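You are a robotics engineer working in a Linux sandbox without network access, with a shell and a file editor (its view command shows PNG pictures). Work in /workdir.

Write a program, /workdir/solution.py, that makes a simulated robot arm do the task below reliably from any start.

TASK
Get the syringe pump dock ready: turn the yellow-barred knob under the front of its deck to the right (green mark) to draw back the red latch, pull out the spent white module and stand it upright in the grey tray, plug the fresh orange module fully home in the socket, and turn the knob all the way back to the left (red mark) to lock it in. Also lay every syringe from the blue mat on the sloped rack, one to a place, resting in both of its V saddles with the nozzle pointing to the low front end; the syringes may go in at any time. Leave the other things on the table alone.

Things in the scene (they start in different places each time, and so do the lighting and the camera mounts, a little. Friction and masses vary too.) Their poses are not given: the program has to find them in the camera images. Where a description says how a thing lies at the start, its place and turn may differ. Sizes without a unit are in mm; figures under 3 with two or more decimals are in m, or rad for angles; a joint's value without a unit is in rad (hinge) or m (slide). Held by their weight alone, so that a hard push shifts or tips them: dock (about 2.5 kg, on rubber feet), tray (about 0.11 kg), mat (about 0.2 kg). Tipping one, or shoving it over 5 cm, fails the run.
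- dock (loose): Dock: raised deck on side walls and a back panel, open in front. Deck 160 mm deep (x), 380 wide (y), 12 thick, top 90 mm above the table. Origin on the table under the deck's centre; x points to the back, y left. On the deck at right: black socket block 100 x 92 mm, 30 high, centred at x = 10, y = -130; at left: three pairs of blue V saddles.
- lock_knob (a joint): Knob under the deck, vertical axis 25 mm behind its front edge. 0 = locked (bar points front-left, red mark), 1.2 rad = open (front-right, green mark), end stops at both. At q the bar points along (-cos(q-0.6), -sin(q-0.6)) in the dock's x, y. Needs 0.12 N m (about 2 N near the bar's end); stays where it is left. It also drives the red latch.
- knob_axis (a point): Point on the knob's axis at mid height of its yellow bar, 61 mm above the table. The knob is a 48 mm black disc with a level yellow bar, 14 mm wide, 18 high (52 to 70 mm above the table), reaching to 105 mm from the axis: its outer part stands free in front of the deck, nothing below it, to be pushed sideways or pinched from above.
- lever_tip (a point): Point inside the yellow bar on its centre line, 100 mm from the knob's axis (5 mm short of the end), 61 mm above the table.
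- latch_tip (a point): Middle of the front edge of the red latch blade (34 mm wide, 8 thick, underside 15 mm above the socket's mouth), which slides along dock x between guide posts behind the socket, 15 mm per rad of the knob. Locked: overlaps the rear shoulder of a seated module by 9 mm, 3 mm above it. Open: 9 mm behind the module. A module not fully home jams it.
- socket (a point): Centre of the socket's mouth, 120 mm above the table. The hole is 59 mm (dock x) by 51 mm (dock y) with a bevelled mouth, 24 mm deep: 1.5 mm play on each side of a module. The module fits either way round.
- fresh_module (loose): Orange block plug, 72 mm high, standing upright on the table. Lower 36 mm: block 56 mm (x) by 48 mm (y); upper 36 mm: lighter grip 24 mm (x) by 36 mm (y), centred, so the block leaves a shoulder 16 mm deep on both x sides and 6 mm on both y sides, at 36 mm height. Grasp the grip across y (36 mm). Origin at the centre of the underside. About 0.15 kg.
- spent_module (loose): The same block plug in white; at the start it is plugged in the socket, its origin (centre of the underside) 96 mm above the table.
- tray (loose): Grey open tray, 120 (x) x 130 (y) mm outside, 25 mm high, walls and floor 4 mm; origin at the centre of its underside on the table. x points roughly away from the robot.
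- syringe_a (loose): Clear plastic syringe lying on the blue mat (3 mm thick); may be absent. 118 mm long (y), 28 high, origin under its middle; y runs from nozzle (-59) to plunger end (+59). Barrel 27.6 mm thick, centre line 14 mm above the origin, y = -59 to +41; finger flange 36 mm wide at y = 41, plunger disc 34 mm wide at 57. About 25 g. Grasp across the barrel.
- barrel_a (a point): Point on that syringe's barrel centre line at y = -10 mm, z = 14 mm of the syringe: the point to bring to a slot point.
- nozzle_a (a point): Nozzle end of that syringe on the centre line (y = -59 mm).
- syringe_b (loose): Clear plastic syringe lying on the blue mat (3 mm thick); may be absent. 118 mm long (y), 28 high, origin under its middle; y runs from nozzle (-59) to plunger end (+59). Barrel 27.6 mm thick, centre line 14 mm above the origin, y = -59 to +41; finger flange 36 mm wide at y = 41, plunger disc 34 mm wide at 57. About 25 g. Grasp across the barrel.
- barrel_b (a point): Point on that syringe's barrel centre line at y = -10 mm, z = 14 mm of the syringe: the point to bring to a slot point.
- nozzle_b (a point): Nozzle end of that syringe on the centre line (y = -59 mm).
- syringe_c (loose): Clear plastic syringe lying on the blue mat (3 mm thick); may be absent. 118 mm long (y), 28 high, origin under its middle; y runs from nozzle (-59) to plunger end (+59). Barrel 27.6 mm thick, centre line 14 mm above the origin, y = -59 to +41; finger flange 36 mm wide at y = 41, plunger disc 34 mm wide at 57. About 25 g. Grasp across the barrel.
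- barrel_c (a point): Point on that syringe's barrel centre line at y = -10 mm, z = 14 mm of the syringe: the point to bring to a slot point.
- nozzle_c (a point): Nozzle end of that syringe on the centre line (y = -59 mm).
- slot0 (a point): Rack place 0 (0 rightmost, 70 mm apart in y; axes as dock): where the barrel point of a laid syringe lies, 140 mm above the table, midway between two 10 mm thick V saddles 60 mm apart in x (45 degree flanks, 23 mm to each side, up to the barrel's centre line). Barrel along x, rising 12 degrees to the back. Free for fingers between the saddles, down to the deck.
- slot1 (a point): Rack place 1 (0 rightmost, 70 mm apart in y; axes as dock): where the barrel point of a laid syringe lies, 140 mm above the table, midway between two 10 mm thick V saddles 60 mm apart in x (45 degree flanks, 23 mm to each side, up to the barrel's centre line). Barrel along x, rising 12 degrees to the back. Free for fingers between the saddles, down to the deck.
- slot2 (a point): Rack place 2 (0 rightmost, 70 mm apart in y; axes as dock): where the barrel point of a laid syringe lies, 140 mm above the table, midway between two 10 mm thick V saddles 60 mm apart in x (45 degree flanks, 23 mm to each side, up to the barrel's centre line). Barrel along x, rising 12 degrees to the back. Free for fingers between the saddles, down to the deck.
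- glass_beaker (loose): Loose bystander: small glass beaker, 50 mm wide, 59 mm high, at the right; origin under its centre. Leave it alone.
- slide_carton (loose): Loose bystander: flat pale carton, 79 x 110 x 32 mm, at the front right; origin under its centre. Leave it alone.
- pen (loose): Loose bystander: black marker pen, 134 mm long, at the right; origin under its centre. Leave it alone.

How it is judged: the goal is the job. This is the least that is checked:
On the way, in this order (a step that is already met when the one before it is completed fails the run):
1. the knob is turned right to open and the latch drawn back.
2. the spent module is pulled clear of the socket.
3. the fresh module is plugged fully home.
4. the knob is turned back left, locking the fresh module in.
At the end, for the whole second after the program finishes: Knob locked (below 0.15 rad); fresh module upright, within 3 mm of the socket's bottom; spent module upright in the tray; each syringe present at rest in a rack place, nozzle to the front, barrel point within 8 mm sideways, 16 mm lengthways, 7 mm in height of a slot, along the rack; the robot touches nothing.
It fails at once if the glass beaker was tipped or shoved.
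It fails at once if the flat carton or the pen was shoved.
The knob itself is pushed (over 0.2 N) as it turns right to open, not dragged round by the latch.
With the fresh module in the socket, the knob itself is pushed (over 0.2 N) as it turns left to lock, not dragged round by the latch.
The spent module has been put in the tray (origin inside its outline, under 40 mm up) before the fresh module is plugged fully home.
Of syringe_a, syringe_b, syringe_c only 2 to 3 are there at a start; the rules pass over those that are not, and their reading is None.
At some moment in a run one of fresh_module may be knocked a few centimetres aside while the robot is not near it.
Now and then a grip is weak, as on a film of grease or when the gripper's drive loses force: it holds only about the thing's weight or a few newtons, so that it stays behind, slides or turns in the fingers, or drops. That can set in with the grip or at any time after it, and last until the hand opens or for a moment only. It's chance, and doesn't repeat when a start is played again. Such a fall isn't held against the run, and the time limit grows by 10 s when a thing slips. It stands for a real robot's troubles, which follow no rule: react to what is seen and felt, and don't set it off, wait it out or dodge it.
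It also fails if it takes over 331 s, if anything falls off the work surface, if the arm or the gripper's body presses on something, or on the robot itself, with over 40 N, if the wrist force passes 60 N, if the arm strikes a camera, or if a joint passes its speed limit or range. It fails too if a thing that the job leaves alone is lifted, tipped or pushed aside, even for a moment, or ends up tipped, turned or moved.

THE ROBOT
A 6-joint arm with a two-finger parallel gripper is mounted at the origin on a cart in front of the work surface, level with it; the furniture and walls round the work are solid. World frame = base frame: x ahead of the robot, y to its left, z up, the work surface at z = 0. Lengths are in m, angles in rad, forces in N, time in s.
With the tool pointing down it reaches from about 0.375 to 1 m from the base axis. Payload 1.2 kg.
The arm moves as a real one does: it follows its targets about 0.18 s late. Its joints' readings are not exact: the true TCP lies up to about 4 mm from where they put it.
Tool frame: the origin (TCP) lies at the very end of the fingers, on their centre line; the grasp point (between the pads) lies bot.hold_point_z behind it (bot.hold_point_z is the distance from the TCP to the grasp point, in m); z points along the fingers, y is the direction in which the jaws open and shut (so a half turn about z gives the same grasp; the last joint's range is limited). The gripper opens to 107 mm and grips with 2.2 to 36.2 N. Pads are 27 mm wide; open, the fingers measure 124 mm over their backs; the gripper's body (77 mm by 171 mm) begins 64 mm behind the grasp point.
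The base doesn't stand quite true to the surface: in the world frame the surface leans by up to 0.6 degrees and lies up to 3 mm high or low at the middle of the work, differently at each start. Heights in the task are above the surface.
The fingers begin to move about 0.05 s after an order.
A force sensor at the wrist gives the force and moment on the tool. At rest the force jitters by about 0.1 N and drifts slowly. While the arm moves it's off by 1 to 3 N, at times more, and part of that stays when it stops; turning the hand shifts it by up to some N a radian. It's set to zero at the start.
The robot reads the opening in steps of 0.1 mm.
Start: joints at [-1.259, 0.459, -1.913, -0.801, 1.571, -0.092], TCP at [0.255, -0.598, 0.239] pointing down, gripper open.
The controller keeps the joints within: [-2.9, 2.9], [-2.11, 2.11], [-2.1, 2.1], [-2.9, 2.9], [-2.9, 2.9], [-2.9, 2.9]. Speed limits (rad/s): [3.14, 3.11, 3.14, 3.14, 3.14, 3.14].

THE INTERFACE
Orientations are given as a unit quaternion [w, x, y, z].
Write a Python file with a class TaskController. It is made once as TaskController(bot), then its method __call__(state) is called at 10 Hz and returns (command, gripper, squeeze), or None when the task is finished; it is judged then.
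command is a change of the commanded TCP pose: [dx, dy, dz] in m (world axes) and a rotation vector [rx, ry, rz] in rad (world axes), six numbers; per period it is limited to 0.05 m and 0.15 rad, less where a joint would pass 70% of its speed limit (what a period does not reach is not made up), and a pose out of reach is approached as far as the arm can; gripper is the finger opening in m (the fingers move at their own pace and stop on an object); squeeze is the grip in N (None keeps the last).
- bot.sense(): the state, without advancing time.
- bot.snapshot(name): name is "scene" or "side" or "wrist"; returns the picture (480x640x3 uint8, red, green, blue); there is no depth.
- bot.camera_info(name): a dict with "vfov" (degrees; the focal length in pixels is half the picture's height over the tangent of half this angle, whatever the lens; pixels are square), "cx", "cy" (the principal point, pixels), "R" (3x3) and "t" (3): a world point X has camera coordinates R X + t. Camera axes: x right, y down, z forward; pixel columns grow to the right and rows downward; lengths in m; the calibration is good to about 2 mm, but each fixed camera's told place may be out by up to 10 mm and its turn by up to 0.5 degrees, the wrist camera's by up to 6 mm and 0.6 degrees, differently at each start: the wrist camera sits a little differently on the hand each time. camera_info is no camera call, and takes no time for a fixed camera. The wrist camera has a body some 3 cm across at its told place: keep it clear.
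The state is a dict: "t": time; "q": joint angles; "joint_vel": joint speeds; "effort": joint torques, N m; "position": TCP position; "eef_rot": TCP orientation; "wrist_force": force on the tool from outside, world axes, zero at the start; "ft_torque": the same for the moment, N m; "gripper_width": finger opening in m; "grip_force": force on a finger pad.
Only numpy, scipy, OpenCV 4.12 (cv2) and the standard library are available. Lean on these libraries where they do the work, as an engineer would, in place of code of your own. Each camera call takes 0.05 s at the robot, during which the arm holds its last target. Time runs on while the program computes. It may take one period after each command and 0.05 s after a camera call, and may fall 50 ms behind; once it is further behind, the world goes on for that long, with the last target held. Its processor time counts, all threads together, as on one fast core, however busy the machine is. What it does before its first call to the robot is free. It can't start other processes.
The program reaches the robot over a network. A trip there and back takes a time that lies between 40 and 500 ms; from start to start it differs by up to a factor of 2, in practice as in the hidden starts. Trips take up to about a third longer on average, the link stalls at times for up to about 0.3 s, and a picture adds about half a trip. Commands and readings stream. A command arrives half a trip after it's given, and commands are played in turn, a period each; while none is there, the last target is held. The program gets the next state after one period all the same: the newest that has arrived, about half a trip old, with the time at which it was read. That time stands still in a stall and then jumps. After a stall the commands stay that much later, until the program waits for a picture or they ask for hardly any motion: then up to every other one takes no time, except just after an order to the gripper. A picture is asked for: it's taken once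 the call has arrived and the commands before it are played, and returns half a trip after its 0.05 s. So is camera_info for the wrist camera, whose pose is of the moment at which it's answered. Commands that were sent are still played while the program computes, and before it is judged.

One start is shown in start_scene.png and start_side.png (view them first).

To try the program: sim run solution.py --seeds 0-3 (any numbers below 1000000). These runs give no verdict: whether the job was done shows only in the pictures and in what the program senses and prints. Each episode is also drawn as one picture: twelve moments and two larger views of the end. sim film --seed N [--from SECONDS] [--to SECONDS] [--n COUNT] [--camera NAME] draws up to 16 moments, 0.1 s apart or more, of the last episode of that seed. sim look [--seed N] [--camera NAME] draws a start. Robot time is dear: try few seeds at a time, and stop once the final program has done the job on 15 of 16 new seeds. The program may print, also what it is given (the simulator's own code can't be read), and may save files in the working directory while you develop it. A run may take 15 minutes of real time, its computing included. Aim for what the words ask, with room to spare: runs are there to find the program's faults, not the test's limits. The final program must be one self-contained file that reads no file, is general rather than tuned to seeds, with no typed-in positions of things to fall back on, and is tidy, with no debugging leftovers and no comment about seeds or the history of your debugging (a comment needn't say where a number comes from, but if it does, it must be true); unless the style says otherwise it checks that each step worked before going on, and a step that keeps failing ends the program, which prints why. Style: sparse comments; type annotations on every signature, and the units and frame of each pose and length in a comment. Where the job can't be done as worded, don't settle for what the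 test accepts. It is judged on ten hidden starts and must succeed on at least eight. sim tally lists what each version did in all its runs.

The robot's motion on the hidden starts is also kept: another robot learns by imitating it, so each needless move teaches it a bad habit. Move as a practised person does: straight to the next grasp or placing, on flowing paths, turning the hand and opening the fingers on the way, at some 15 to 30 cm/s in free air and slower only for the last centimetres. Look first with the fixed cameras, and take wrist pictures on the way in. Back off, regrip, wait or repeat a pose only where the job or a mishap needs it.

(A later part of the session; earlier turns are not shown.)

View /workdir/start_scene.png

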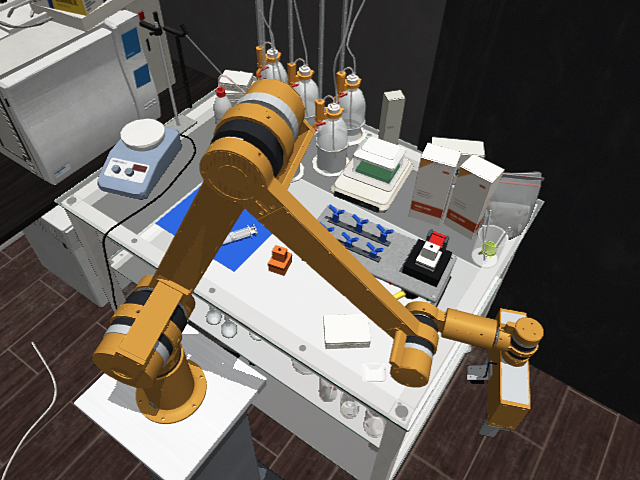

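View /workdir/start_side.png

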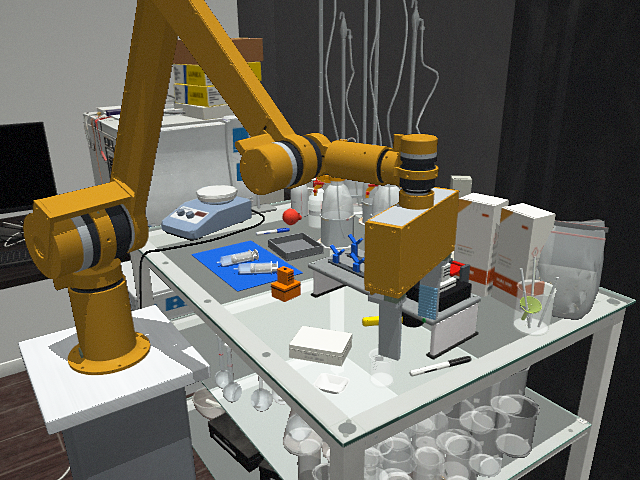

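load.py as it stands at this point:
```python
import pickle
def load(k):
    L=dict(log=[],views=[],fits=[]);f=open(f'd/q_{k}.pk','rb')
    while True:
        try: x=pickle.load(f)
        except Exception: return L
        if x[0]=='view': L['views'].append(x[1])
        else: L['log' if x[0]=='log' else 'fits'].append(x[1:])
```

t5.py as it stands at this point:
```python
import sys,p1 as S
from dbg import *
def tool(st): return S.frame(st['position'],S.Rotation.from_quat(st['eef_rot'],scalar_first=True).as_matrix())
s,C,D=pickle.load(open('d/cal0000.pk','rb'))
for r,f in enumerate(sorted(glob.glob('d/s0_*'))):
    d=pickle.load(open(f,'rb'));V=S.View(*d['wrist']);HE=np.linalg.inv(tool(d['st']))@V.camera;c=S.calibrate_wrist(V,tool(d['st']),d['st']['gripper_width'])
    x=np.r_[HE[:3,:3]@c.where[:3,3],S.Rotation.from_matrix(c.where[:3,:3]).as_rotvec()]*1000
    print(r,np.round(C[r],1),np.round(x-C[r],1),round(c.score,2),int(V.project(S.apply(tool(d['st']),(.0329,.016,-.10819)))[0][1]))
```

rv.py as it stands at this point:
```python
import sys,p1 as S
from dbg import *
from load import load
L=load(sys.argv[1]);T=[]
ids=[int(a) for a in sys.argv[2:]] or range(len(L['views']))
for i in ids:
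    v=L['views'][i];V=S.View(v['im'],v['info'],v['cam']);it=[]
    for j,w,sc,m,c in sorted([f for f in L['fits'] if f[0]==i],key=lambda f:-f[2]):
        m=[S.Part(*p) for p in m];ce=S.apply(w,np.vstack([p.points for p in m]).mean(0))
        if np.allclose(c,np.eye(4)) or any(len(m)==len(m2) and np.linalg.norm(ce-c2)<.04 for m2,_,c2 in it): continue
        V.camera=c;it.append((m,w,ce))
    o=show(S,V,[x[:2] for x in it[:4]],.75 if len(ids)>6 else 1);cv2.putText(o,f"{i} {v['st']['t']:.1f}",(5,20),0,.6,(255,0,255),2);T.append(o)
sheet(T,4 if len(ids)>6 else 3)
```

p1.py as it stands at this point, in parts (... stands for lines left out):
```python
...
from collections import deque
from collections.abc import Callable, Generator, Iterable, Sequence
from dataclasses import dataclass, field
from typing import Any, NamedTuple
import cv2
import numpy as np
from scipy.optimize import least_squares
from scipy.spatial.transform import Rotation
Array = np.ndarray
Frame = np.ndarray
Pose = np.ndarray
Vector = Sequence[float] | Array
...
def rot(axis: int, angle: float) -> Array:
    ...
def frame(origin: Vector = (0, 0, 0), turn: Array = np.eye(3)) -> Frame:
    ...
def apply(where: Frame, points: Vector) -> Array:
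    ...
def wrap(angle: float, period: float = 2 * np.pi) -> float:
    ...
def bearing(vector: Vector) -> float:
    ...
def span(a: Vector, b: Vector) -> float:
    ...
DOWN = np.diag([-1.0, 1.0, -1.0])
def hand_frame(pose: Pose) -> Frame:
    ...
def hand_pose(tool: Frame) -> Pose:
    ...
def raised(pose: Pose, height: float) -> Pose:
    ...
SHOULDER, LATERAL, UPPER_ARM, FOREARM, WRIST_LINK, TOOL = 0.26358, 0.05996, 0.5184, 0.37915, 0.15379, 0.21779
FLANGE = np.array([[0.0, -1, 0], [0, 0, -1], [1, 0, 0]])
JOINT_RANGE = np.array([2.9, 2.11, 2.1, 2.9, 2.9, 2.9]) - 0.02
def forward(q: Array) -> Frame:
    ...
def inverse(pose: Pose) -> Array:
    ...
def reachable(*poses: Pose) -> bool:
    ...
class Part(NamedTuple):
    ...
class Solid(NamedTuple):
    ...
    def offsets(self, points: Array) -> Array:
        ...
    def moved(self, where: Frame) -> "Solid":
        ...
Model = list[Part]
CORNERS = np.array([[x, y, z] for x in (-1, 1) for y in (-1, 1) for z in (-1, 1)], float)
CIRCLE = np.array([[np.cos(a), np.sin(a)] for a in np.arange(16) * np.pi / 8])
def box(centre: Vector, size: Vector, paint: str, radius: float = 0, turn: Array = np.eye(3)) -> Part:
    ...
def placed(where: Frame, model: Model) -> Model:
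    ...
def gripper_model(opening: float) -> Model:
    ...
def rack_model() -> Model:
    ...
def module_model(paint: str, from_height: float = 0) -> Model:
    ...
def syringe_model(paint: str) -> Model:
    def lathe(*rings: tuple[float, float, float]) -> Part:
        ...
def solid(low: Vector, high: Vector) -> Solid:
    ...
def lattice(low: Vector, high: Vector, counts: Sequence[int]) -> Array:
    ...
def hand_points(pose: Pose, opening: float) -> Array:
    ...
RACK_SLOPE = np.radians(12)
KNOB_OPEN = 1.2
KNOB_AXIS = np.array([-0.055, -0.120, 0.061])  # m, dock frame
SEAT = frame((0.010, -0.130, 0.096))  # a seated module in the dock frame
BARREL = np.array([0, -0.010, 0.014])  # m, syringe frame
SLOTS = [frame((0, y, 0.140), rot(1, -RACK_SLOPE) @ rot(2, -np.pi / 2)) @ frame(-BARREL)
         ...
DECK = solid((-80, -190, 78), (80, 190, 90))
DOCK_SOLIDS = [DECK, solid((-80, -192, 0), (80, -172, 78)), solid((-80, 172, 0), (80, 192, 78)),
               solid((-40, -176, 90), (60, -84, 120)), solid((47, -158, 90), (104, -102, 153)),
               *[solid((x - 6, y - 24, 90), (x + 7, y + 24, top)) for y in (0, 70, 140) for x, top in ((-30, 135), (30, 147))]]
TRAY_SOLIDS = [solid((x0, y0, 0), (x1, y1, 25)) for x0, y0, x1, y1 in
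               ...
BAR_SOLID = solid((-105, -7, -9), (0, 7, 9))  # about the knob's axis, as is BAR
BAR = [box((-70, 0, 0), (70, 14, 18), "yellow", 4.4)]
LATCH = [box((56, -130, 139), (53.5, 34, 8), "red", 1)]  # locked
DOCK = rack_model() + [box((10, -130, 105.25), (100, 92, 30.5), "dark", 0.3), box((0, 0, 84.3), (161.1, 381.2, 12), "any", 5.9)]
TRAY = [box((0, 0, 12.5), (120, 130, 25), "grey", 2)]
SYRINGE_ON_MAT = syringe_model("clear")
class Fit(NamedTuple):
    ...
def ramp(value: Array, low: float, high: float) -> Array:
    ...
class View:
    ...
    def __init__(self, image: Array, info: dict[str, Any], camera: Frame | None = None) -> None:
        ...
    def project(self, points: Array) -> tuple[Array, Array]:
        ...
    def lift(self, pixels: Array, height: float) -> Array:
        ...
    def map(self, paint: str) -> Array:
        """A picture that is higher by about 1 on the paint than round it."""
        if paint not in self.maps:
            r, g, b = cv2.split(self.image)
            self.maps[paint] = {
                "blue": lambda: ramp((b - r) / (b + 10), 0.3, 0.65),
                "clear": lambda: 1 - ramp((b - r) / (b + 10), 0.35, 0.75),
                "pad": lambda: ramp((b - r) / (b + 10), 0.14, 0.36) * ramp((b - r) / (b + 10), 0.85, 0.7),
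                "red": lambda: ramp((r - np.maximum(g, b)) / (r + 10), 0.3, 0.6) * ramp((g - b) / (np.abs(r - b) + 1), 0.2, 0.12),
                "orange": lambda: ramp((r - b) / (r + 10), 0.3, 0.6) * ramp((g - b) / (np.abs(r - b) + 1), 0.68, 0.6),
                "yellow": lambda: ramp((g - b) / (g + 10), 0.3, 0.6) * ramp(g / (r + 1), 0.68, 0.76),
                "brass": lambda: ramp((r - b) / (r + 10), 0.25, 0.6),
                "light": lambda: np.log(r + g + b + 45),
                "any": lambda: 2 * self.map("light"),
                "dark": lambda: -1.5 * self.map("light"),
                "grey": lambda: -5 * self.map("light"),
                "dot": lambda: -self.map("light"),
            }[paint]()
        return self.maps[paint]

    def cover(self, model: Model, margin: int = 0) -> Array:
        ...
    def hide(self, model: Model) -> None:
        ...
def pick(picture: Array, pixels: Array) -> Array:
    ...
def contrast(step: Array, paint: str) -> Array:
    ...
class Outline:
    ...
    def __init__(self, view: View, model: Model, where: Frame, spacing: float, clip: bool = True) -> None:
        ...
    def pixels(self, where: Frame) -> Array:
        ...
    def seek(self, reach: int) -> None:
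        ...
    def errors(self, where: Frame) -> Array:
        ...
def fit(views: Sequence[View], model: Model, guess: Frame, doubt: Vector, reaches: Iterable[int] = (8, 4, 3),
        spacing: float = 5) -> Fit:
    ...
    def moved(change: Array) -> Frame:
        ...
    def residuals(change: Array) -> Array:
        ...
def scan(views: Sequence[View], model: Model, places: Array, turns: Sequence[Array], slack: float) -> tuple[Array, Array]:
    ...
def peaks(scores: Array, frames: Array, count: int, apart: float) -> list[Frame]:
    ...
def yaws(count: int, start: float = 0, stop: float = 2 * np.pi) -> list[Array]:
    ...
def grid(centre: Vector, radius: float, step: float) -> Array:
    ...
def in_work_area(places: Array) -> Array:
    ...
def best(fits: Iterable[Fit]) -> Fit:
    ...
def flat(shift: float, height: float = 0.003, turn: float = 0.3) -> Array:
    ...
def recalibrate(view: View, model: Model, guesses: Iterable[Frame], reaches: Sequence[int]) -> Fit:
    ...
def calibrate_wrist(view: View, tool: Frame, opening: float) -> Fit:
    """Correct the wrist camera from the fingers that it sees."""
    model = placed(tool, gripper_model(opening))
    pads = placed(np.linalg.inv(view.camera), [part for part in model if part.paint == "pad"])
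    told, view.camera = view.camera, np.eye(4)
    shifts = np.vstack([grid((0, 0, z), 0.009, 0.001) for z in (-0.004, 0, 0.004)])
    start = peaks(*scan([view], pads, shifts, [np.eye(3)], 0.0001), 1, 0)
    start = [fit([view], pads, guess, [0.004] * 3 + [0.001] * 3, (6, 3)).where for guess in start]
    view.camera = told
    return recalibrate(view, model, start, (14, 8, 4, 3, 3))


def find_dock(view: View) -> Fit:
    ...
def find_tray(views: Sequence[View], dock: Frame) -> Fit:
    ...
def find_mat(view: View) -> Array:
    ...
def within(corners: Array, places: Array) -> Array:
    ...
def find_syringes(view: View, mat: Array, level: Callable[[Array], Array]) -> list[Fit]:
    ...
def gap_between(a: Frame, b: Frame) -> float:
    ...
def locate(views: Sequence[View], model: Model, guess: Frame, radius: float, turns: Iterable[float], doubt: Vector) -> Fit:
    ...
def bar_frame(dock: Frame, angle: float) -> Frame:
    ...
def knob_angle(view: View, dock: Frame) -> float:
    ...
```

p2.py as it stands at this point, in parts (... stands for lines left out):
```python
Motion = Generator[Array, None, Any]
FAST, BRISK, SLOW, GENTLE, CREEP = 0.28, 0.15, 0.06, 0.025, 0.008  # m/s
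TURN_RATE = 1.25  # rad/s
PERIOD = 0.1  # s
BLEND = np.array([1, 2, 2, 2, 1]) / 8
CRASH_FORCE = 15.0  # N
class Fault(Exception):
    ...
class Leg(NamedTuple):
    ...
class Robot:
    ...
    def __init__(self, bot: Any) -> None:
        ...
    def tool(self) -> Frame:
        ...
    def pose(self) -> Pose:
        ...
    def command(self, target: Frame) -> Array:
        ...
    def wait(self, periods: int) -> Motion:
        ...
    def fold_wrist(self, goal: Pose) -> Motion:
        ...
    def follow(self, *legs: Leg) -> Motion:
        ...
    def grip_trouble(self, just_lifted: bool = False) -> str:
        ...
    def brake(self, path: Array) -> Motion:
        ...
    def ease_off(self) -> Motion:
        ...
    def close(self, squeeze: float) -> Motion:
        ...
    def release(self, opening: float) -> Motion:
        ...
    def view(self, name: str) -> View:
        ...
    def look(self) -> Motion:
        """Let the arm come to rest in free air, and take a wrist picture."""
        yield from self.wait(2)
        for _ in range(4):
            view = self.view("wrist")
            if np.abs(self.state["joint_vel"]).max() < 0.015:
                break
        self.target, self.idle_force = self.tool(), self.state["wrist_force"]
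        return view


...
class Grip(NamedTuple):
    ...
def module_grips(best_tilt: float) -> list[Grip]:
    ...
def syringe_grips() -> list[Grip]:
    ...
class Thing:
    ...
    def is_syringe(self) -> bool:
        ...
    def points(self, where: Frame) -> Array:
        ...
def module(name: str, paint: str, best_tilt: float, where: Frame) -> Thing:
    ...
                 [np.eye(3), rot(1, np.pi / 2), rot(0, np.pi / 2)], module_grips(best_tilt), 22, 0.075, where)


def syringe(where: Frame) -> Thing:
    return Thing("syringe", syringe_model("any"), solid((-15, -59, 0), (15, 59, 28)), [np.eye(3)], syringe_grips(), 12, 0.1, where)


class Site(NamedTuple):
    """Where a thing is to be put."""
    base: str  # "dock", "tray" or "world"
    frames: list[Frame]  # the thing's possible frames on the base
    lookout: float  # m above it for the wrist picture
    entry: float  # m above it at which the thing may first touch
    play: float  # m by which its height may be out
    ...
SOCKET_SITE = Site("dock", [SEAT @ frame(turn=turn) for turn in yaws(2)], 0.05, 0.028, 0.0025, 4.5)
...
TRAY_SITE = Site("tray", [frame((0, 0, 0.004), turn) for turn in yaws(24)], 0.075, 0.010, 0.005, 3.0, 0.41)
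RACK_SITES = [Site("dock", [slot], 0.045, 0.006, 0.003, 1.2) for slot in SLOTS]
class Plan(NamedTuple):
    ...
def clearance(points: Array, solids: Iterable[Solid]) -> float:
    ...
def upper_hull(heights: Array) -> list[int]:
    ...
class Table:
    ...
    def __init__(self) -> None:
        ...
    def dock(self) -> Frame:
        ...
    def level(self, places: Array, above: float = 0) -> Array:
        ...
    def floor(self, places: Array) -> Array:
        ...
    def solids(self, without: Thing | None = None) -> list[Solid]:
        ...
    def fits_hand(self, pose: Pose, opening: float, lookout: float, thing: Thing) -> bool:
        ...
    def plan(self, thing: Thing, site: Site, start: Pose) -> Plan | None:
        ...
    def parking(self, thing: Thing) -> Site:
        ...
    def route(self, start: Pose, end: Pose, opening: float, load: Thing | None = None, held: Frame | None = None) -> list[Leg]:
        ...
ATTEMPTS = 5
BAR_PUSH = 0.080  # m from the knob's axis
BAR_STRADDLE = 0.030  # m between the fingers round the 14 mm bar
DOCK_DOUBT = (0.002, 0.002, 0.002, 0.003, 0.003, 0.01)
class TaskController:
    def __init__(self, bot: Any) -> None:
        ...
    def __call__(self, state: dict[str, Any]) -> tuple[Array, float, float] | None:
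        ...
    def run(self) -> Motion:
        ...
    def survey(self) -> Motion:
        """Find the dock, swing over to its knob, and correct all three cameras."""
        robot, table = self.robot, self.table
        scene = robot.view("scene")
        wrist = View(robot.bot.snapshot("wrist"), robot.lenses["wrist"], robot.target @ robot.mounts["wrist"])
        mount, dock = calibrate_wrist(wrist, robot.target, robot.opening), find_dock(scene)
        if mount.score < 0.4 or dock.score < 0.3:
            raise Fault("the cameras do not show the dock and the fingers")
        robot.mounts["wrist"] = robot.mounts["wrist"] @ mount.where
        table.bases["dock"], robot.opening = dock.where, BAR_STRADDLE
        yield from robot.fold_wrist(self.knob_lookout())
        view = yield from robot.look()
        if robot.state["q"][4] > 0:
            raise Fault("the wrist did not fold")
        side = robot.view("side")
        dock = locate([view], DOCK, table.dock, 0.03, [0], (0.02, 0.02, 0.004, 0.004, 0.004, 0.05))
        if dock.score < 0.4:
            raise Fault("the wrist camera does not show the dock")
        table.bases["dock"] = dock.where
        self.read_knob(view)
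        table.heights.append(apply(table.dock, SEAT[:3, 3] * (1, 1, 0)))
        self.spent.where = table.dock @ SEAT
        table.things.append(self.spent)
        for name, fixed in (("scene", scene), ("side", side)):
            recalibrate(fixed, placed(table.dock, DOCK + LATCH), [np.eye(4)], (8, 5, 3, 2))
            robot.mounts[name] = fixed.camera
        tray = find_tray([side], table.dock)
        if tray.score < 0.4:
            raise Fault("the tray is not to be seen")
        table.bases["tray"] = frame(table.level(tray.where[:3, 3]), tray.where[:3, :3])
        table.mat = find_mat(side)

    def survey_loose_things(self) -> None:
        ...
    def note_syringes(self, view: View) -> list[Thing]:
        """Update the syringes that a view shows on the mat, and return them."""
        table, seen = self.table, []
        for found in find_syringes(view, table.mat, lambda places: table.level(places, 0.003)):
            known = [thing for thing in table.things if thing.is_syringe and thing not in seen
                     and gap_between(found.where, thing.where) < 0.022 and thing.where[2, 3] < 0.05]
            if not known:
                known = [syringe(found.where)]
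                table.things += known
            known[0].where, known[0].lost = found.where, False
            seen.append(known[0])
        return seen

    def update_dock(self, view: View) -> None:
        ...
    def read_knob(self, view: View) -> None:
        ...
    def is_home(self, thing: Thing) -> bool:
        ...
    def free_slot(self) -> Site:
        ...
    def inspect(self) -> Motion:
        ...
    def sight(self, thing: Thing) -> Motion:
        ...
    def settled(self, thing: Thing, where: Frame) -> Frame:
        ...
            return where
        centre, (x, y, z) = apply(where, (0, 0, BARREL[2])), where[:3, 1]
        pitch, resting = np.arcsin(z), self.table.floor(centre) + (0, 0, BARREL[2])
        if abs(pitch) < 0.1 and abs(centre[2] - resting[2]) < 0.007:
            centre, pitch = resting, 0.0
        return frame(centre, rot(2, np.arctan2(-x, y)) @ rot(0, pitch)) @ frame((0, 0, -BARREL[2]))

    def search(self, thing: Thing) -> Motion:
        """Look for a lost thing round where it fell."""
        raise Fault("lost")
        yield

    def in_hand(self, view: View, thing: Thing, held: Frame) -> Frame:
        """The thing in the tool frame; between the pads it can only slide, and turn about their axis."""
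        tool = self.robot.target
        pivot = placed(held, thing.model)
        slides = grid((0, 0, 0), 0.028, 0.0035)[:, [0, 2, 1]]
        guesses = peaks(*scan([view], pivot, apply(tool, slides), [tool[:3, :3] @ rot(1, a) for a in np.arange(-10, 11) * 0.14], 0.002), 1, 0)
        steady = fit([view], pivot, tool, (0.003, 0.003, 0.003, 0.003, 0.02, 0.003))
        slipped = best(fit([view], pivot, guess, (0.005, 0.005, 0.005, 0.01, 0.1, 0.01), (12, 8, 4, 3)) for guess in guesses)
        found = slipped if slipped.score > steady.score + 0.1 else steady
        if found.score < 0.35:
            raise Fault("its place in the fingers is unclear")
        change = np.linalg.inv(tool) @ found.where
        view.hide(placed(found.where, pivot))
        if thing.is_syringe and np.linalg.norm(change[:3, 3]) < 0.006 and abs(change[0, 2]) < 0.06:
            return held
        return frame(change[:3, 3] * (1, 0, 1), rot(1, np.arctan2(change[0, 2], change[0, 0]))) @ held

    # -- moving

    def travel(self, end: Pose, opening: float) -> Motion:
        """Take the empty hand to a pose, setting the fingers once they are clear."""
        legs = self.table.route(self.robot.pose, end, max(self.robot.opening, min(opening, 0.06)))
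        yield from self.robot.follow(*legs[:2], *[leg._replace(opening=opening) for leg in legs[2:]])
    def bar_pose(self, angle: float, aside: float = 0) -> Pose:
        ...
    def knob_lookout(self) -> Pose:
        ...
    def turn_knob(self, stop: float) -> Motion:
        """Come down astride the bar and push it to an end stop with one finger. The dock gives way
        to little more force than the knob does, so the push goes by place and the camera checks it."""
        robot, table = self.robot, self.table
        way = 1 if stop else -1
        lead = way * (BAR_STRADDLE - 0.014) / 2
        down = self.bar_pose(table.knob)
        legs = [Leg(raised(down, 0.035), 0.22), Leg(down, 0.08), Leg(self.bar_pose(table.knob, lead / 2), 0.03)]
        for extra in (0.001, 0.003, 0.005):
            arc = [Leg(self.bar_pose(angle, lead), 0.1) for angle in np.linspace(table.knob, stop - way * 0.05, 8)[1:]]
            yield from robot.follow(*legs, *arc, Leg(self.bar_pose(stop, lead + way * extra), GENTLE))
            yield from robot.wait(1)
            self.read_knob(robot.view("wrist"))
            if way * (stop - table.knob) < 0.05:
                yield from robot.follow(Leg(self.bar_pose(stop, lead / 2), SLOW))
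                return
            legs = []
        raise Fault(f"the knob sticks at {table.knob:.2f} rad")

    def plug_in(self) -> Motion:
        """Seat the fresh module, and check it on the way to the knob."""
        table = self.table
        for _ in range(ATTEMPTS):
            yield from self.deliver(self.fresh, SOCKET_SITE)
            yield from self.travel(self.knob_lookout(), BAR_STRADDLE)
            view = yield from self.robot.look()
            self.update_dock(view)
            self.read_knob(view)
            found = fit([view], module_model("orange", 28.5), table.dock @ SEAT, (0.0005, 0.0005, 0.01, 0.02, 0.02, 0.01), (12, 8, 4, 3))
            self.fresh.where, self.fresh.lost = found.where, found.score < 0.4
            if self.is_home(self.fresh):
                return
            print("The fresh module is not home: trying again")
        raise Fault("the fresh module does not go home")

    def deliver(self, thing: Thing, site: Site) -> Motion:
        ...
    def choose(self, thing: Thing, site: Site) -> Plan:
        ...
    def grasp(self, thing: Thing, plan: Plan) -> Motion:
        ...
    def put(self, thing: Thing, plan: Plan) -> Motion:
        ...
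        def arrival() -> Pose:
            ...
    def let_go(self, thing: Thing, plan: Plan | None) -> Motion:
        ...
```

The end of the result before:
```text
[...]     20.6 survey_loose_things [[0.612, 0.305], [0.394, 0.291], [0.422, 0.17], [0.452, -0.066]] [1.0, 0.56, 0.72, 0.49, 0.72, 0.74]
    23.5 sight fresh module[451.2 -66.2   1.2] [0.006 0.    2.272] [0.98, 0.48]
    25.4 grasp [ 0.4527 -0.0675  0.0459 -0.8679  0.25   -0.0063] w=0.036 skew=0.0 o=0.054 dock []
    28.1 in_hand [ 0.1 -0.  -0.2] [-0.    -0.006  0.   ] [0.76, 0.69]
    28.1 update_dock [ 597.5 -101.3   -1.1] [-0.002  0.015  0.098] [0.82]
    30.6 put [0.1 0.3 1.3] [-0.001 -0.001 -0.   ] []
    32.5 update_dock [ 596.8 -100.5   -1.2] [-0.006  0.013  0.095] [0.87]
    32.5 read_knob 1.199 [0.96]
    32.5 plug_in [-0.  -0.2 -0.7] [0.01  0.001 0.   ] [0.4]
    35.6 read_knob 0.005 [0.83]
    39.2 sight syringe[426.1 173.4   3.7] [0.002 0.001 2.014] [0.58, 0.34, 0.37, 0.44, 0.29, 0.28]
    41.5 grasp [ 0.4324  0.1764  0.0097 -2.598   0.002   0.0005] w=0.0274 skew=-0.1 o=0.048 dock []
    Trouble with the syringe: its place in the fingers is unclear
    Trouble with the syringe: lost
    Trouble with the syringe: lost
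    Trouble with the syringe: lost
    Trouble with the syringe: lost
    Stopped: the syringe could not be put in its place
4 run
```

```bash
cd /workdir; python3 - <<'E'
from load import load
import numpy as np
for f in load('8045')['fits']: print(f[0],np.round(f[1][:3,3],4),f[2])
for f in load('3057')['fits'][-4:]: print(f[0],np.round(f[1][:3,3],4),f[2])
E
python3 t5.py | cut -d']' -f3- | tr '\n' ' '; python3 rv.py 3057
```

View /workdir/pics/t.png

```text
1 [ 0.0042  0.0019 -0.0019] 0.1958041958041958
1 [ 0.0047  0.0011 -0.0011] 0.17355371900826447
0 [ 5.641e-01 -1.217e-01 -3.000e-04] 0.5181818181818182
0 [ 5.641e-01 -1.217e-01 -2.000e-04] 0.5136363636363637
0 [ 0.5861 -0.1055 -0.    ] 0.2511415525114155
16 [0.4036 0.2714 0.0037] 0.2900763358778626
16 [0.4012 0.277  0.0037] 0.2846153846153846
18 [ 0.6031 -0.0979  0.1751] 0.3389830508474576
18 [ 0.5937 -0.0987  0.1462] 0.3620689655172414
 0.83 471  0.82 461  0.82 453  0.77 466  0.76 414  0.16 460  0.81 466  0.8 448  0.82 460  0.82 450  0.79 458  0.78 455  0.82 461  0.79 450  0.79 452  0.83 465  0.79 441  0.79 494  0.77 484  0.76 456
```

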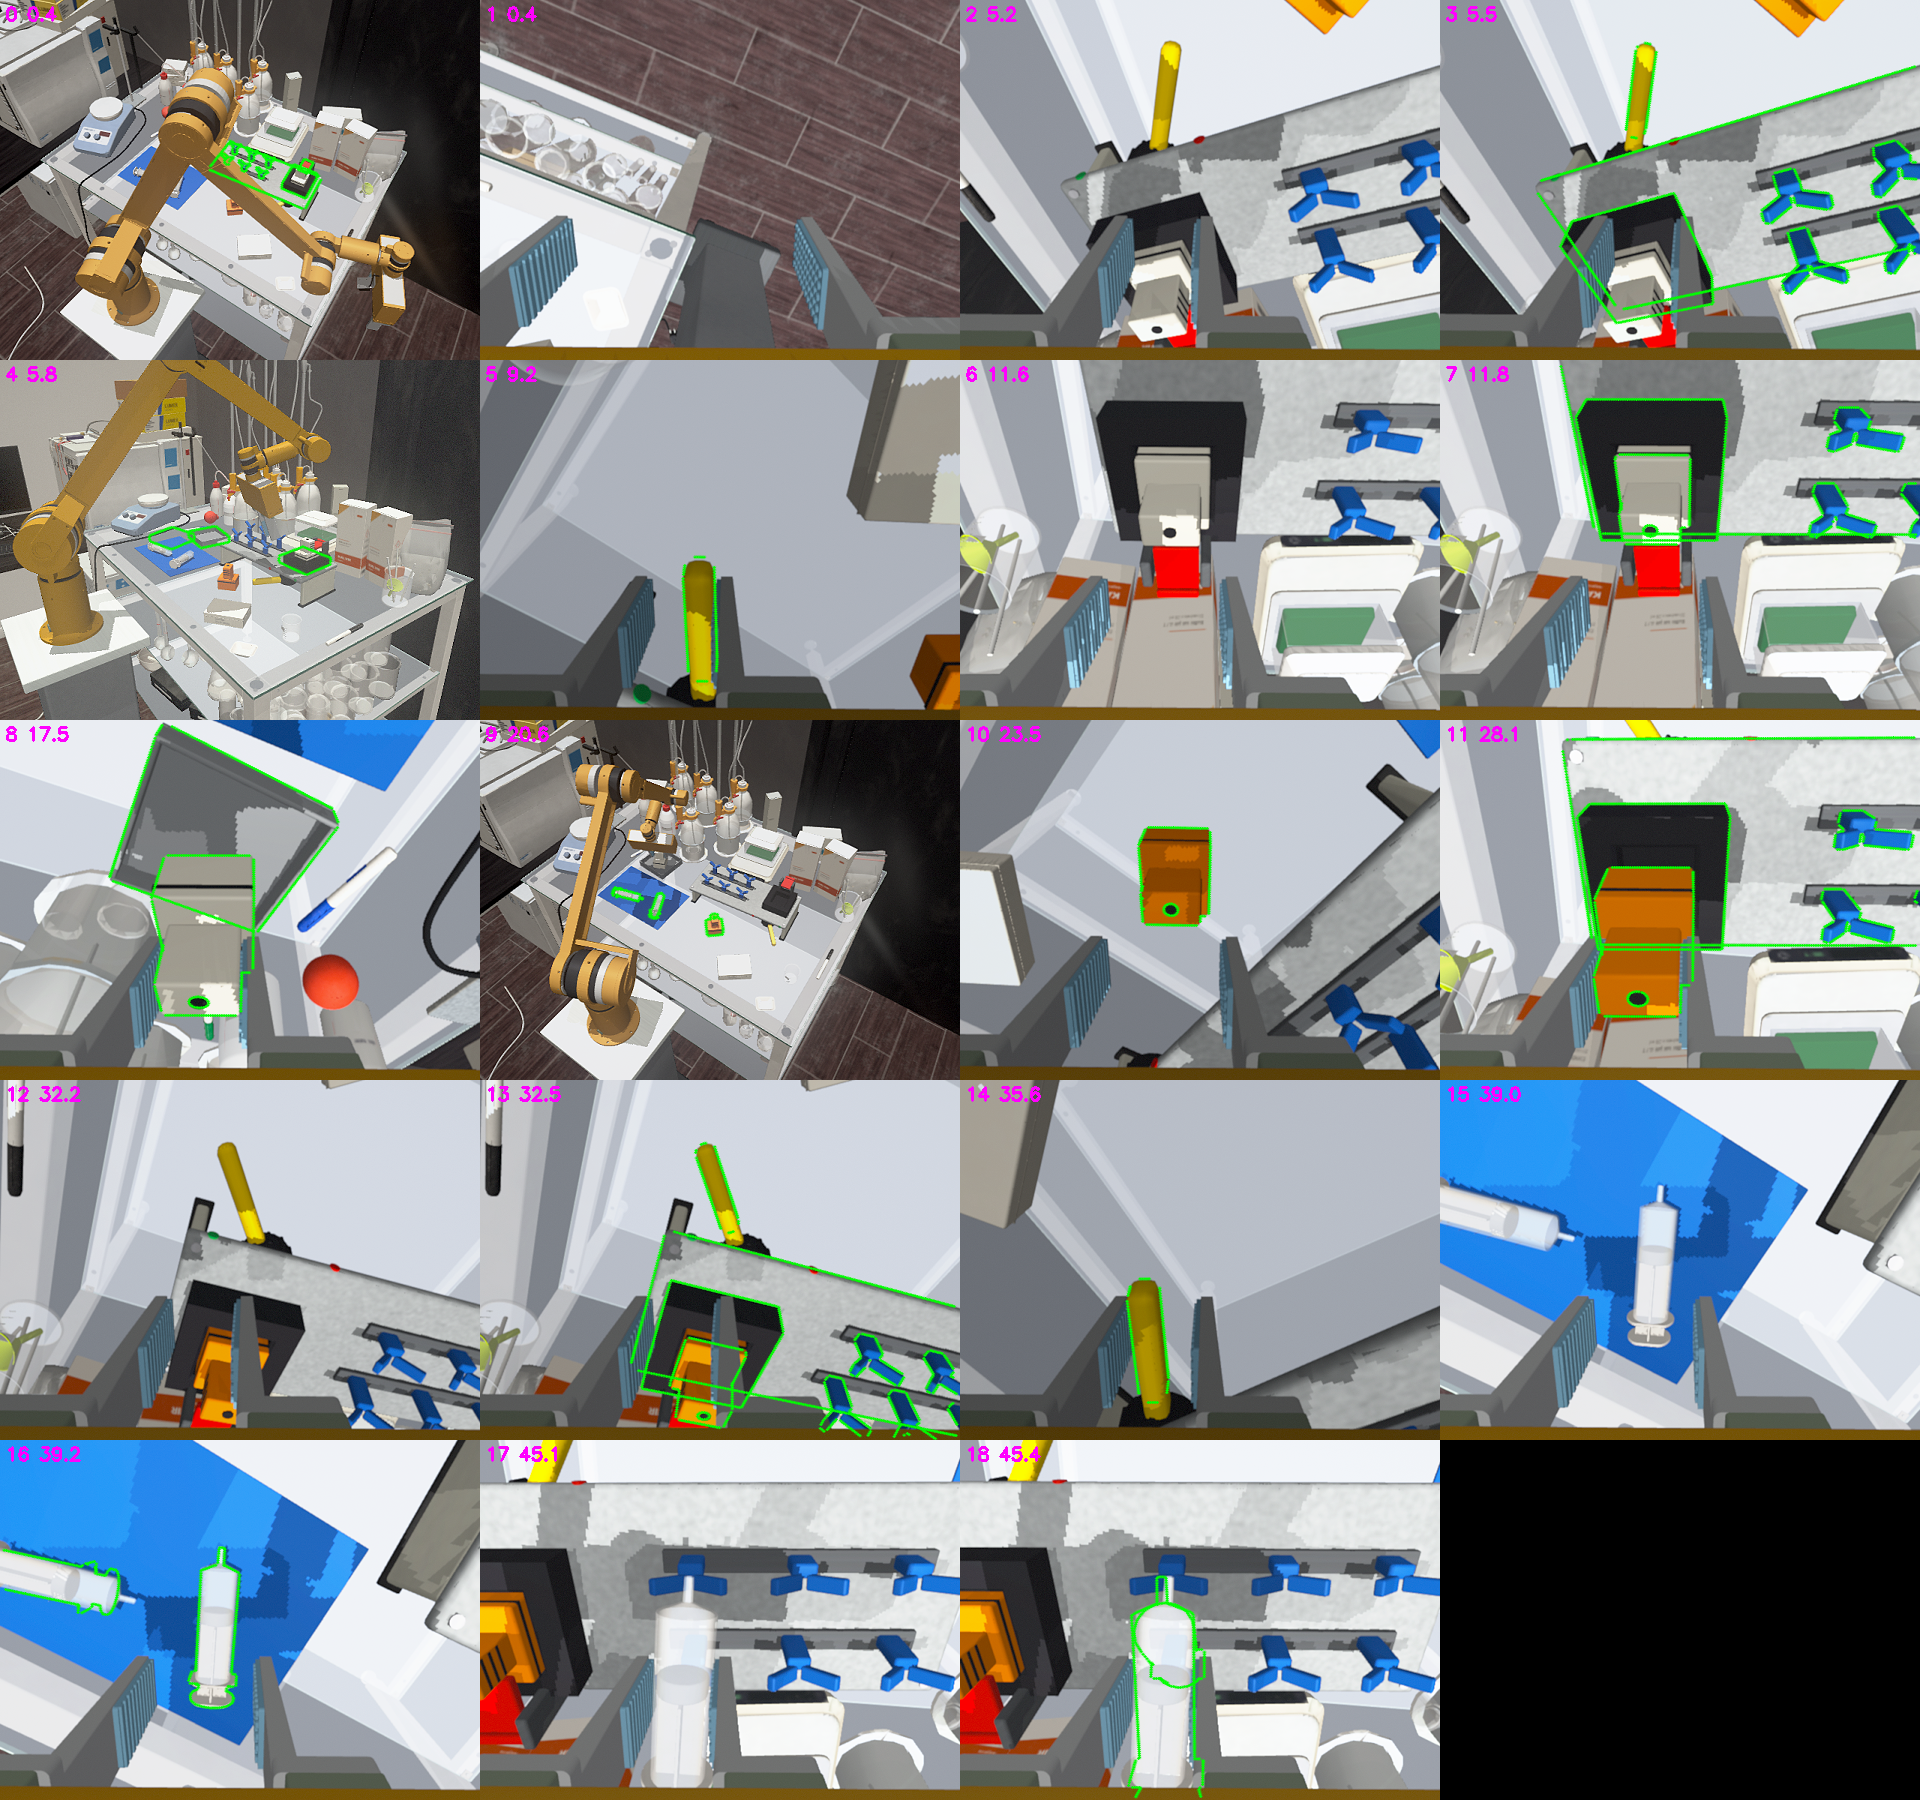

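```bash
cd /workdir; python3 - <<'E'
s=open('p1.py').read()
s=s.replace("shifts = np.vstack([grid((0, 0, z), 0.009, 0.001) for z in (-0.004, 0, 0.004)])","shifts = np.vstack([grid((0, 0, z), 0.011, 0.001) for z in (-0.006, -0.003, 0, 0.003, 0.006)])")
s=s.replace("[np.eye(3)], 0.0001), 1, 0)","[np.eye(3)], 0.0007), 3, 0.0035)").replace("[0.001] * 3, (6, 3))","[0.001] * 3, (6, 3), 8)")
s=s.replace("ramp((b - r) / (b + 10), 0.14, 0.36) *","ramp((b - r) / (b + 10), 0.16, 0.42) *")
open('p1.py','w').write(s)
s=open('p2.py').read()
a=s.index("    def search(");b=s.index("    def in_hand")
s=s[:a]+'''    def search(self, thing: Thing) -> Motion:
        """Look for a lost thing from above, first where it fell and then round about."""
        table, candidates = self.table, []
        for offset in np.vstack([(0, 0), 0.15 * CIRCLE[8::-3], 0.15 * CIRCLE[[11, 14]]]):
            spot = thing.where[:3, 3] + np.r_[offset, 0]
            azimuth, radius = bearing(spot), np.clip(np.hypot(*spot[:2]) + 0.03, 0.42, 0.68)
            height = 0.23 if clearance(spot[None] * (1, 1, 0), [DECK.moved(table.dock)]) < 0.14 else 0.16
            poses = [np.r_[rot(2, azimuth) @ (radius, 0, height), azimuth, tilt, 0] for tilt in (0.15, 0.4)]
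            yield from self.travel(poses[0] if radius < 0.58 else poses[1], 0.09)
            view = yield from self.robot.look()
            if thing.is_syringe and thing in self.note_syringes(view):
                return
            for other in table.things:
                if not other.lost:
                    view.hide(placed(other.where, other.model))
            candidates.append((find_fallen(view, thing, table.floor(grid(spot, 0.13, 0.005))), view))
            found, view = max(candidates, key=lambda candidate: candidate[0].score)
            if found.score > 0.62 - 0.03 * len(candidates):
                thing.where, thing.lost, thing.sightings = self.settled(thing, found.where), False, [view]
                return
        raise Fault("it is nowhere to be seen")

'''+s[b:]
s=s.replace('''class Site(NamedTuple):''','''def find_fallen(view: View, thing: Thing, floor: Array) -> Fit:
    """Find a thing over some world places: lying flat on them, or else askew on what stands there."""
    model = placed(np.linalg.inv(thing.bulk.where), thing.model)

    def attempt(height: float, turns: list[Array], count: int, doubt: Vector) -> Fit:
        places = floor + (0, 0, height)
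        pixels = view.project(places)[0]
        colours = pick(view.image, pixels)
        if model[0].paint == "orange":
            likely = pick(view.map("orange"), pixels) > 0.5
        else:
            likely = (colours.min(1) > 40) & (np.ptp(colours, axis=1) < 0.4 * colours.max(1))
        places = places[likely & ~pick(view.hidden, pixels) & (pixels > 10).all(1) & (pixels < (630, 470)).all(1)]
        guesses = peaks(*scan([view], model, places, turns, 0.003), count, 0.012) if len(places) else []
        return best(fit([view], model, guess @ frame(turn=flip), doubt, (10, 8, 5, 3, 3), 4)
                    for guess in guesses for flip in (yaws(2) if thing.is_syringe else yaws(1)))

    found = best(attempt((np.abs(rest) @ thing.bulk.half)[2], [yaw @ rest for yaw in yaws(30)], 4, (0.01, 0.01, 0.002, 0.05, 0.05, 0.05))
                 for rest in thing.rests)
    if found.score < 0.7:
        floor = floor[::2]
        turns = ([yaw @ rot(0, pitch) for yaw in yaws(24) for pitch in (-0.7, -0.35, 0, 0.35, 0.7)] if thing.is_syringe else
                 [yaw @ rot(1, lean) @ spin for yaw in yaws(14) for lean in (0.4, 0.8, 1.2, 1.6, 2.0) for spin in yaws(4, 0, np.pi)])
        askew = attempt(0.045, turns, 10, (0.01, 0.01, 0.015, 0.2, 0.2, 0.2))
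        found = askew if askew.score > found.score + 0.08 else found
    return Fit(found.where @ np.linalg.inv(thing.bulk.where), found.score)


class Site(NamedTuple):''')
a=s.index("            known = [thing for thing in table.things if thing.is_syringe and thing not in seen");b=s.index("        return seen")
s=s[:a]+'''            others = [thing for thing in table.things if thing.is_syringe and thing not in seen]
            known = [thing for thing in others if gap_between(found.where, thing.where) < 0.022 and thing.where[2, 3] < 0.05]
            ends = view.project(apply(found.where, [(0, y, BARREL[2]) for y in (-0.06, 0.06)]))[0]
            if known and not ((ends > 0) & (ends < (640, 420))).all():
                continue
            thing = (known or [thing for thing in others if thing.lost] or [syringe(found.where)])[0]
            thing.where, thing.lost = found.where, False
            seen.append(thing)
            if thing not in table.things:
                table.things.append(thing)
'''+s[b:]
s=s.replace("        tray = find_tray([side]","        side.hide(placed(table.dock, DOCK))\n        tray = find_tray([side]")
s=s.replace("(0.003, 0.003, 0.003, 0.003, 0.02, 0.003))","(0.003, 0.003, 0.003, 0.003, 0.02, skew), (12, 6, 3, 3))").replace("(0.005, 0.005, 0.005, 0.01, 0.1, 0.01)","(0.005, 0.005, 0.005, 0.01, 0.1, skew)").replace("        pivot = placed(held, thing.model)","        pivot, skew = placed(held, thing.model), 0.04 if thing.is_syringe else 0.003")
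s=s.replace("table.bases[\"dock\"], robot.opening = dock.where, BAR_STRADDLE","table.bases[\"dock\"], robot.opening = dock.where, 0.06")
s=s.replace("self.travel(self.knob_lookout(), BAR_STRADDLE)","self.travel(self.knob_lookout(), 0.06)").replace("Leg(raised(down, 0.035), 0.22)","Leg(raised(down, 0.035), 0.22, BAR_STRADDLE)")
s=s.replace("        yield from self.wait(2)\n        for _ in range(4):","        yield from self.wait(2 if np.abs(self.state[\"joint_vel\"]).max() < 0.2 else 3)\n        for _ in range(4):")
open('p2.py','w').write(s)
s=open('hook.py').read()
s=s.replace("DROPS={}","""DROPS=_js.load(open('drops.json'))
def force_drop(self,r,st):
    # DROPS[key] = list of [grasp number, metres travelled in plan]
    rb=self.robot
    if rb.grasp_width and self.k==1: self.p0=st['position']
    for d in DROPS.get(str(self.key),[]):
        if d[0]==self.g and rb.grasp_width and len(d)==2 and span(st['position'],self.p0)>=d[1]: d.append(1);self.dt=2;log('FORCED DROP')
    if getattr(self,'dt',0)>0:
        self.dt-=1;return r[0],st['gripper_width']+.003,r[2]
    return r""")
open('hook.py','w').write(s)
E
python3 t5.py | cut -d']' -f2- ; echo '{"8045":[[1,0.15]],"3057":[[3,0.03]],"5005":[[2,0.04],[4,0.2]],"4724":[[1,0.42],[4,0.3]]}' > drops.json; cat p1.py p2.py hook.py > dev.py; sim run dev.py --seeds 5-8 > o; grep -v -E "drawn|update_dock|read_knob|survey" o
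```

```text
 [-0.7 -0.3 -2.1  6.3  1.6 -3.6] 0.84 471
 [-1.  -0.5 -2.7 10.1  2.4 -3.9] 0.83 461
 [ 0.3  0.1 -1.1 -2.5 -1.1 -1.2] 0.82 453
 [-0.5 -0.3 -2.2  6.5  0.4 -7.6] 0.77 466
 [-0.2  0.6 -1.8 -0.1 -3.5  0.3] 0.75 414
 [-0.1  0.4 -1.8 -2.1 -2.7  0.4] 0.72 406
 [-1.  -0.  -2.3  8.1 -0.5 -3.8] 0.8 466
 [ 0.   1.2 -1.  -1.6 -5.9  2.9] 0.79 448
 [ 0.5  1.1 -0.9 -3.5 -5.4  1.5] 0.81 460
 [ 0.5  0.6 -1.2 -4.2 -2.8  1.4] 0.82 450
 [ 0.5  0.8 -1.  -3.7 -4.2  0.7] 0.78 458
 [ 0.7  0.4 -1.1 -5.9 -1.9  0.7] 0.78 455
 [ 0.8  0.6 -0.9 -6.  -3.2  0.9] 0.82 461
 [ 0.4  0.2 -1.2 -3.7 -0.9  0.2] 0.79 450
 [ 0.3  0.6 -1.2 -1.7 -2.9  0.4] 0.79 452
 [-0.5  0.1 -2.   3.4 -0.1  0.7] 0.83 465
 [ 0.3  0.7 -1.2 -2.8 -3.6  0.8] 0.79 441
 [ 0.3  0.4 -1.3 -3.2 -2.4  0.1] 0.79 494
 [-0.1  0.5 -1.6  0.3 -2.9 -0. ] 0.77 485
 [ 0.9  0.2 -1.2 -5.9 -0.8 -0.7] 0.76 456
seed 5: ran (68.48 s, 22.49 s of it while the program computed)
  peaks (forces smoothed over 0.04 s; joint_speed as a share of its limit): {'wrist_N': 5.37, 'joint_speed': 0.48}
  printed:
    d/q_8045.pk
    11.3 sight spent module[ 557.1 -255.    92.9] [ 0.002  0.004 -0.133] [0.99]
    13.2 grasp [ 0.5607 -0.2556  0.14   -0.1338  0.4461  0.0025] w=0.036 skew=0.0 o=0.054 tray []
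    15.1 FORCED DROP
    15.4 WEAK 0.0 tick 23
    15.7 weak over 0.0 tick 26
    Trouble with the spent module: it slipped out of the fingers
    26.8 search spent module[516.7  73.4 111.2] [ 1.576 -0.011 -0.125] [0.39, 0.35, 0.33, 0.33, 0.29, 0.43, 0.35, 0.37]
    Trouble with the spent module: it is not where it was
    43.2 search spent module[572.6  38.4 122.5] [ 1.434  0.589 -0.217] [0.27, 0.23, 0.31, 0.17, 0.31, 0.4, 0.34, 0.29]
    Trouble with the spent module: there is no room to grasp it
    46.9 search spent module[652.6 -45.7  46.6] [1.447 0.7   2.6  ] [0.6, 0.28, 0.37, 0.43, 0.36, 0.27, 0.41, 0.27]
    Trouble with the spent module: there is no room to grasp it
    63.1 search spent module[ 552.1 -238.5   83.7] [-0.052  0.066  1.465] [0.49, 0.38, 0.34, 0.21, 0.34, 0.18, 0.36, 0.24]
    Trouble with the spent module: it is not where it was
    Stopped: the spent module could not be put in its place
seed 6: ran (38.04 s, 3.2 s of it while the program computed)
  peaks (forces smoothed over 0.04 s; joint_speed as a share of its limit): {'wrist_N': 10.06, 'joint_speed': 0.46}
  printed:
    d/q_5005.pk
    11.4 sight spent module[ 623.2 -301.2   96.9] [-0.003  0.014 -0.039] [0.97]
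    13.4 grasp [ 0.6273 -0.3013  0.144  -0.038   0.4356 -0.0031] w=0.036 skew=0.0 o=0.054 tray []
    17.5 in_hand [-0.6  0.   0.5] [0.    0.009 0.   ] [0.71, 0.61]
    20.0 put [0.1 0.8 1.5] [-0.     0.     0.001] [0.91, 0.59]
    23.2 sight fresh module[453.6  -1.2   4.4] [ 0.002 -0.001  1.181] [0.98, 0.48]
    25.2 grasp [0.4544 0.0005 0.0491 1.181  0.251  0.0022] w=0.036 skew=0.0 o=0.054 dock []
    26.4 FORCED DROP
    26.7 WEAK 0.0 tick 16
    27.0 weak over 0.0 tick 19
    Trouble with the fresh module: it slipped out of the fingers
    31.3 search fresh module[ 523.4 -157.3    2.3] [-0.005  0.005  0.308] [0.59, 0.3, 0.34, 0.25, 0.29, 0.18, 0.18, 0.27]
    Trouble with the fresh module: there is no room to grasp it
    33.2 search fresh module[ 524.9 -159.5    2.8] [0.001 0.015 0.311] [0.44, 0.25, 0.32, 0.29, 0.44, 0.22, 0.26, 0.22]
    Trouble with the fresh module: there is no room to grasp it
    34.7 search fresh module[ 524.4 -159.6    2.5] [0.002 0.016 0.311] [0.44, 0.28, 0.33, 0.07, 0.44, 0.24, 0.26, 0.31]
    Trouble with the fresh module: there is no room to grasp it
    36.2 search fresh module[ 524.5 -159.5    2.6] [-0.001 -0.016 -2.83 ] [0.43, 0.26, 0.32, 0.08, 0.43, 0.27, 0.24, 0.27]
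    Trouble with the fresh module: there is no room to grasp it
    Stopped: the fresh module could not be put in its place
seed 7: ran (83.61 s, 10.99 s of it while the program computed)
  peaks (forces smoothed over 0.04 s; joint_speed as a share of its limit): {'wrist_N': 12.91, 'joint_speed': 0.55}
  printed:
    d/q_4724.pk
    10.9 sight spent module[ 555.3 -281.7   95.4] [ 0.005  0.001 -0.08 ] [0.99]
    12.9 grasp [ 0.5589 -0.2822  0.1426 -0.0829  0.4486  0.0056] w=0.036 skew=0.0 o=0.054 tray []
    15.8 FORCED DROP
    16.1 WEAK 0.0 tick 33
    Trouble with the spent module: it slipped out of the fingers
    16.9 weak over 0.0 tick 37
    18.7 search spent module[613.9 255.    5.1] [-0.005  0.013  0.246] [0.24, 0.57, 0.32, 0.39, 0.4, 0.23, 0.31, 0.37]
    22.3 sight fresh module[378.6 -64.4   1.1] [ 0.005 -0.004  0.679] [1.0, 0.41]
    24.2 grasp [ 0.3801 -0.0634  0.0458  0.6782  0.2542  0.0052] w=0.036 skew=0.0 o=0.054 dock []
    26.8 in_hand [1.4 0.  0. ] [ 0.    -0.003  0.   ] [0.94, 0.94]
    29.2 put [ 0.  -0.2  0.7] [ 0.     0.001 -0.   ] []
    30.9 plug_in [ 0.  -0.2 -0.6] [0.007 0.002 0.003] [0.71]
    37.0 sight syringe[409.5 174.    4.5] [0.    0.    2.916] [0.34, 0.34, 0.27, 0.18, 0.26, 0.32, 0.77, 0.73]
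    39.1 grasp [ 0.411   0.1809  0.0105 -1.7964  0.      0.    ] w=0.0274 skew=0 o=0.045 dock []
    42.1 in_hand [0. 0. 0.] [0. 0. 0.] [0.91, 0.49]
    44.6 put [ 0.2 -0.2 -1. ] [-0.     0.001 -0.   ] []
    48.1 sight syringe[423.2 322.3   4.8] [-0.     0.    -1.862] [0.57, 0.35]
    50.0 grasp [ 0.4165  0.3243  0.0108 -0.291  -0.0003  0.0004] w=0.0274 skew=0 o=0.045 dock []
    52.1 FORCED DROP
    52.3 WEAK 0.0 tick 24
    Trouble with the syringe: it slipped out of the fingers
    53.0 weak over 0.0 tick 29
    56.9 search syringe[515.8 -95.7 148.9] [-0.766 -0.    -2.313] [0.45, 0.42, 0.35, 0.46, 0.22, 0.16, 0.22, 0.23]
    Trouble with the syringe: there is no room to grasp it
    59.4 search syringe[588.9 -68.6  90.4] [ 0.     0.    -0.125] [0.46, 0.4, 0.38, 0.36, 0.26, 0.26, 0.37, 0.42]
    Trouble with the syringe: it is not where it was
    68.1 search syringe[525.6 -41.5 130.7] [-0.635  0.    -0.556] [0.49, 0.51, 0.44, 0.33, 0.63, 0.55, 0.26, 0.25]
    Trouble with the syringe: it is not where it was
    78.8 search syringe[477.4  -5.3 151.5] [-0.43   0.    -2.995] [0.51, 0.42, 0.35, 0.26, 0.27, 0.3, 0.54, 0.62]
    Trouble with the syringe: it is not where it was
    Stopped: the syringe could not be put in its place
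seed 8: ran (70.36 s, 1.88 s of it while the program computed)
  peaks (forces smoothed over 0.04 s; joint_speed as a share of its limit): {'wrist_N': 13.51, 'joint_speed': 0.48}
  printed:
    d/q_3057.pk
    11.5 sight spent module[ 621.4 -229.4   95.1] [-0.005  0.014  0.088] [0.97]
    13.4 grasp [ 0.6256 -0.2288  0.1422  0.0902  0.4357 -0.0053] w=0.036 skew=0.0 o=0.054 tray []
    17.2 in_hand [0.1 0.  0.5] [ 0.    -0.003  0.   ] [0.78, 0.78]
    20.1 put [ 0.1  0.7 -0.1] [0.    0.    0.001] [0.99, 0.92]
    23.5 sight fresh module[451.5 -65.8   1.2] [ 0.006 -0.     2.274] [0.98, 0.47]
    25.5 grasp [ 0.453  -0.0671  0.0459 -0.8663  0.2499 -0.0062] w=0.036 skew=0.0 o=0.054 dock []
    28.4 in_hand [-0.2  0.  -0.4] [-0.    -0.005  0.   ] [0.78, 0.77]
    30.9 put [0.1 0.1 1.1] [-0.    -0.001 -0.   ] []
    32.6 plug_in [ 0.1 -0.2 -0.7] [0.007 0.005 0.004] [0.71]
    38.8 sight syringe[426.6 173.1   3.6] [ 0.    -0.001  2.02 ] [0.62, 0.29, 0.88, 0.32]
    40.9 grasp [ 0.4329  0.1761  0.0096  0.4491 -0.0003  0.0006] w=0.0274 skew=0 o=0.045 dock []
    42.2 FORCED DROP
    42.5 WEAK 0.0 tick 17
    42.8 weak over 0.0 tick 20
    Trouble with the syringe: it slipped out of the fingers
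    46.0 search syringe[505.4 240.4   3.1] [-0.     0.     1.122] [0.55, 0.31, 0.38, 0.76]
    49.2 sight syringe[507.6 242.2   3.1] [-0.001  0.     1.115] [0.52, 0.24]
    51.3 grasp [ 0.5139  0.2392  0.0091  2.6855 -0.0008  0.0003] w=0.0274 skew=0 o=0.045 dock []
    54.9 in_hand [0. 0. 0.] [0. 0. 0.] [0.91, 0.5]
    56.8 put [0.1 0.3 1.3] [-0.     0.001 -0.001] []
    59.8 sight syringe[400.2 292.1   3.8] [0.002 0.001 0.273] [0.8, 0.38]
    61.9 grasp [0.4021 0.2854 0.0098 1.8435 0.0024 0.0006] w=0.0274 skew=0 o=0.045 dock []
    64.8 in_hand [0. 0. 0.] [0. 0. 0.] [0.95, 0.47]
    66.7 put [0.2 0.4 1.2] [-0.     0.001 -0.001] []
    68.8 inspect (True, [(np.False_, [-0.0, 71.0, 140.0]), (np.False_, [-1.0, -0.0, 138.0])]) [0.26, 0.17, 0.4, 0.39, 0.27, 0.19, 0.52, 0.32]
    Done: the dock is ready
4 run
```

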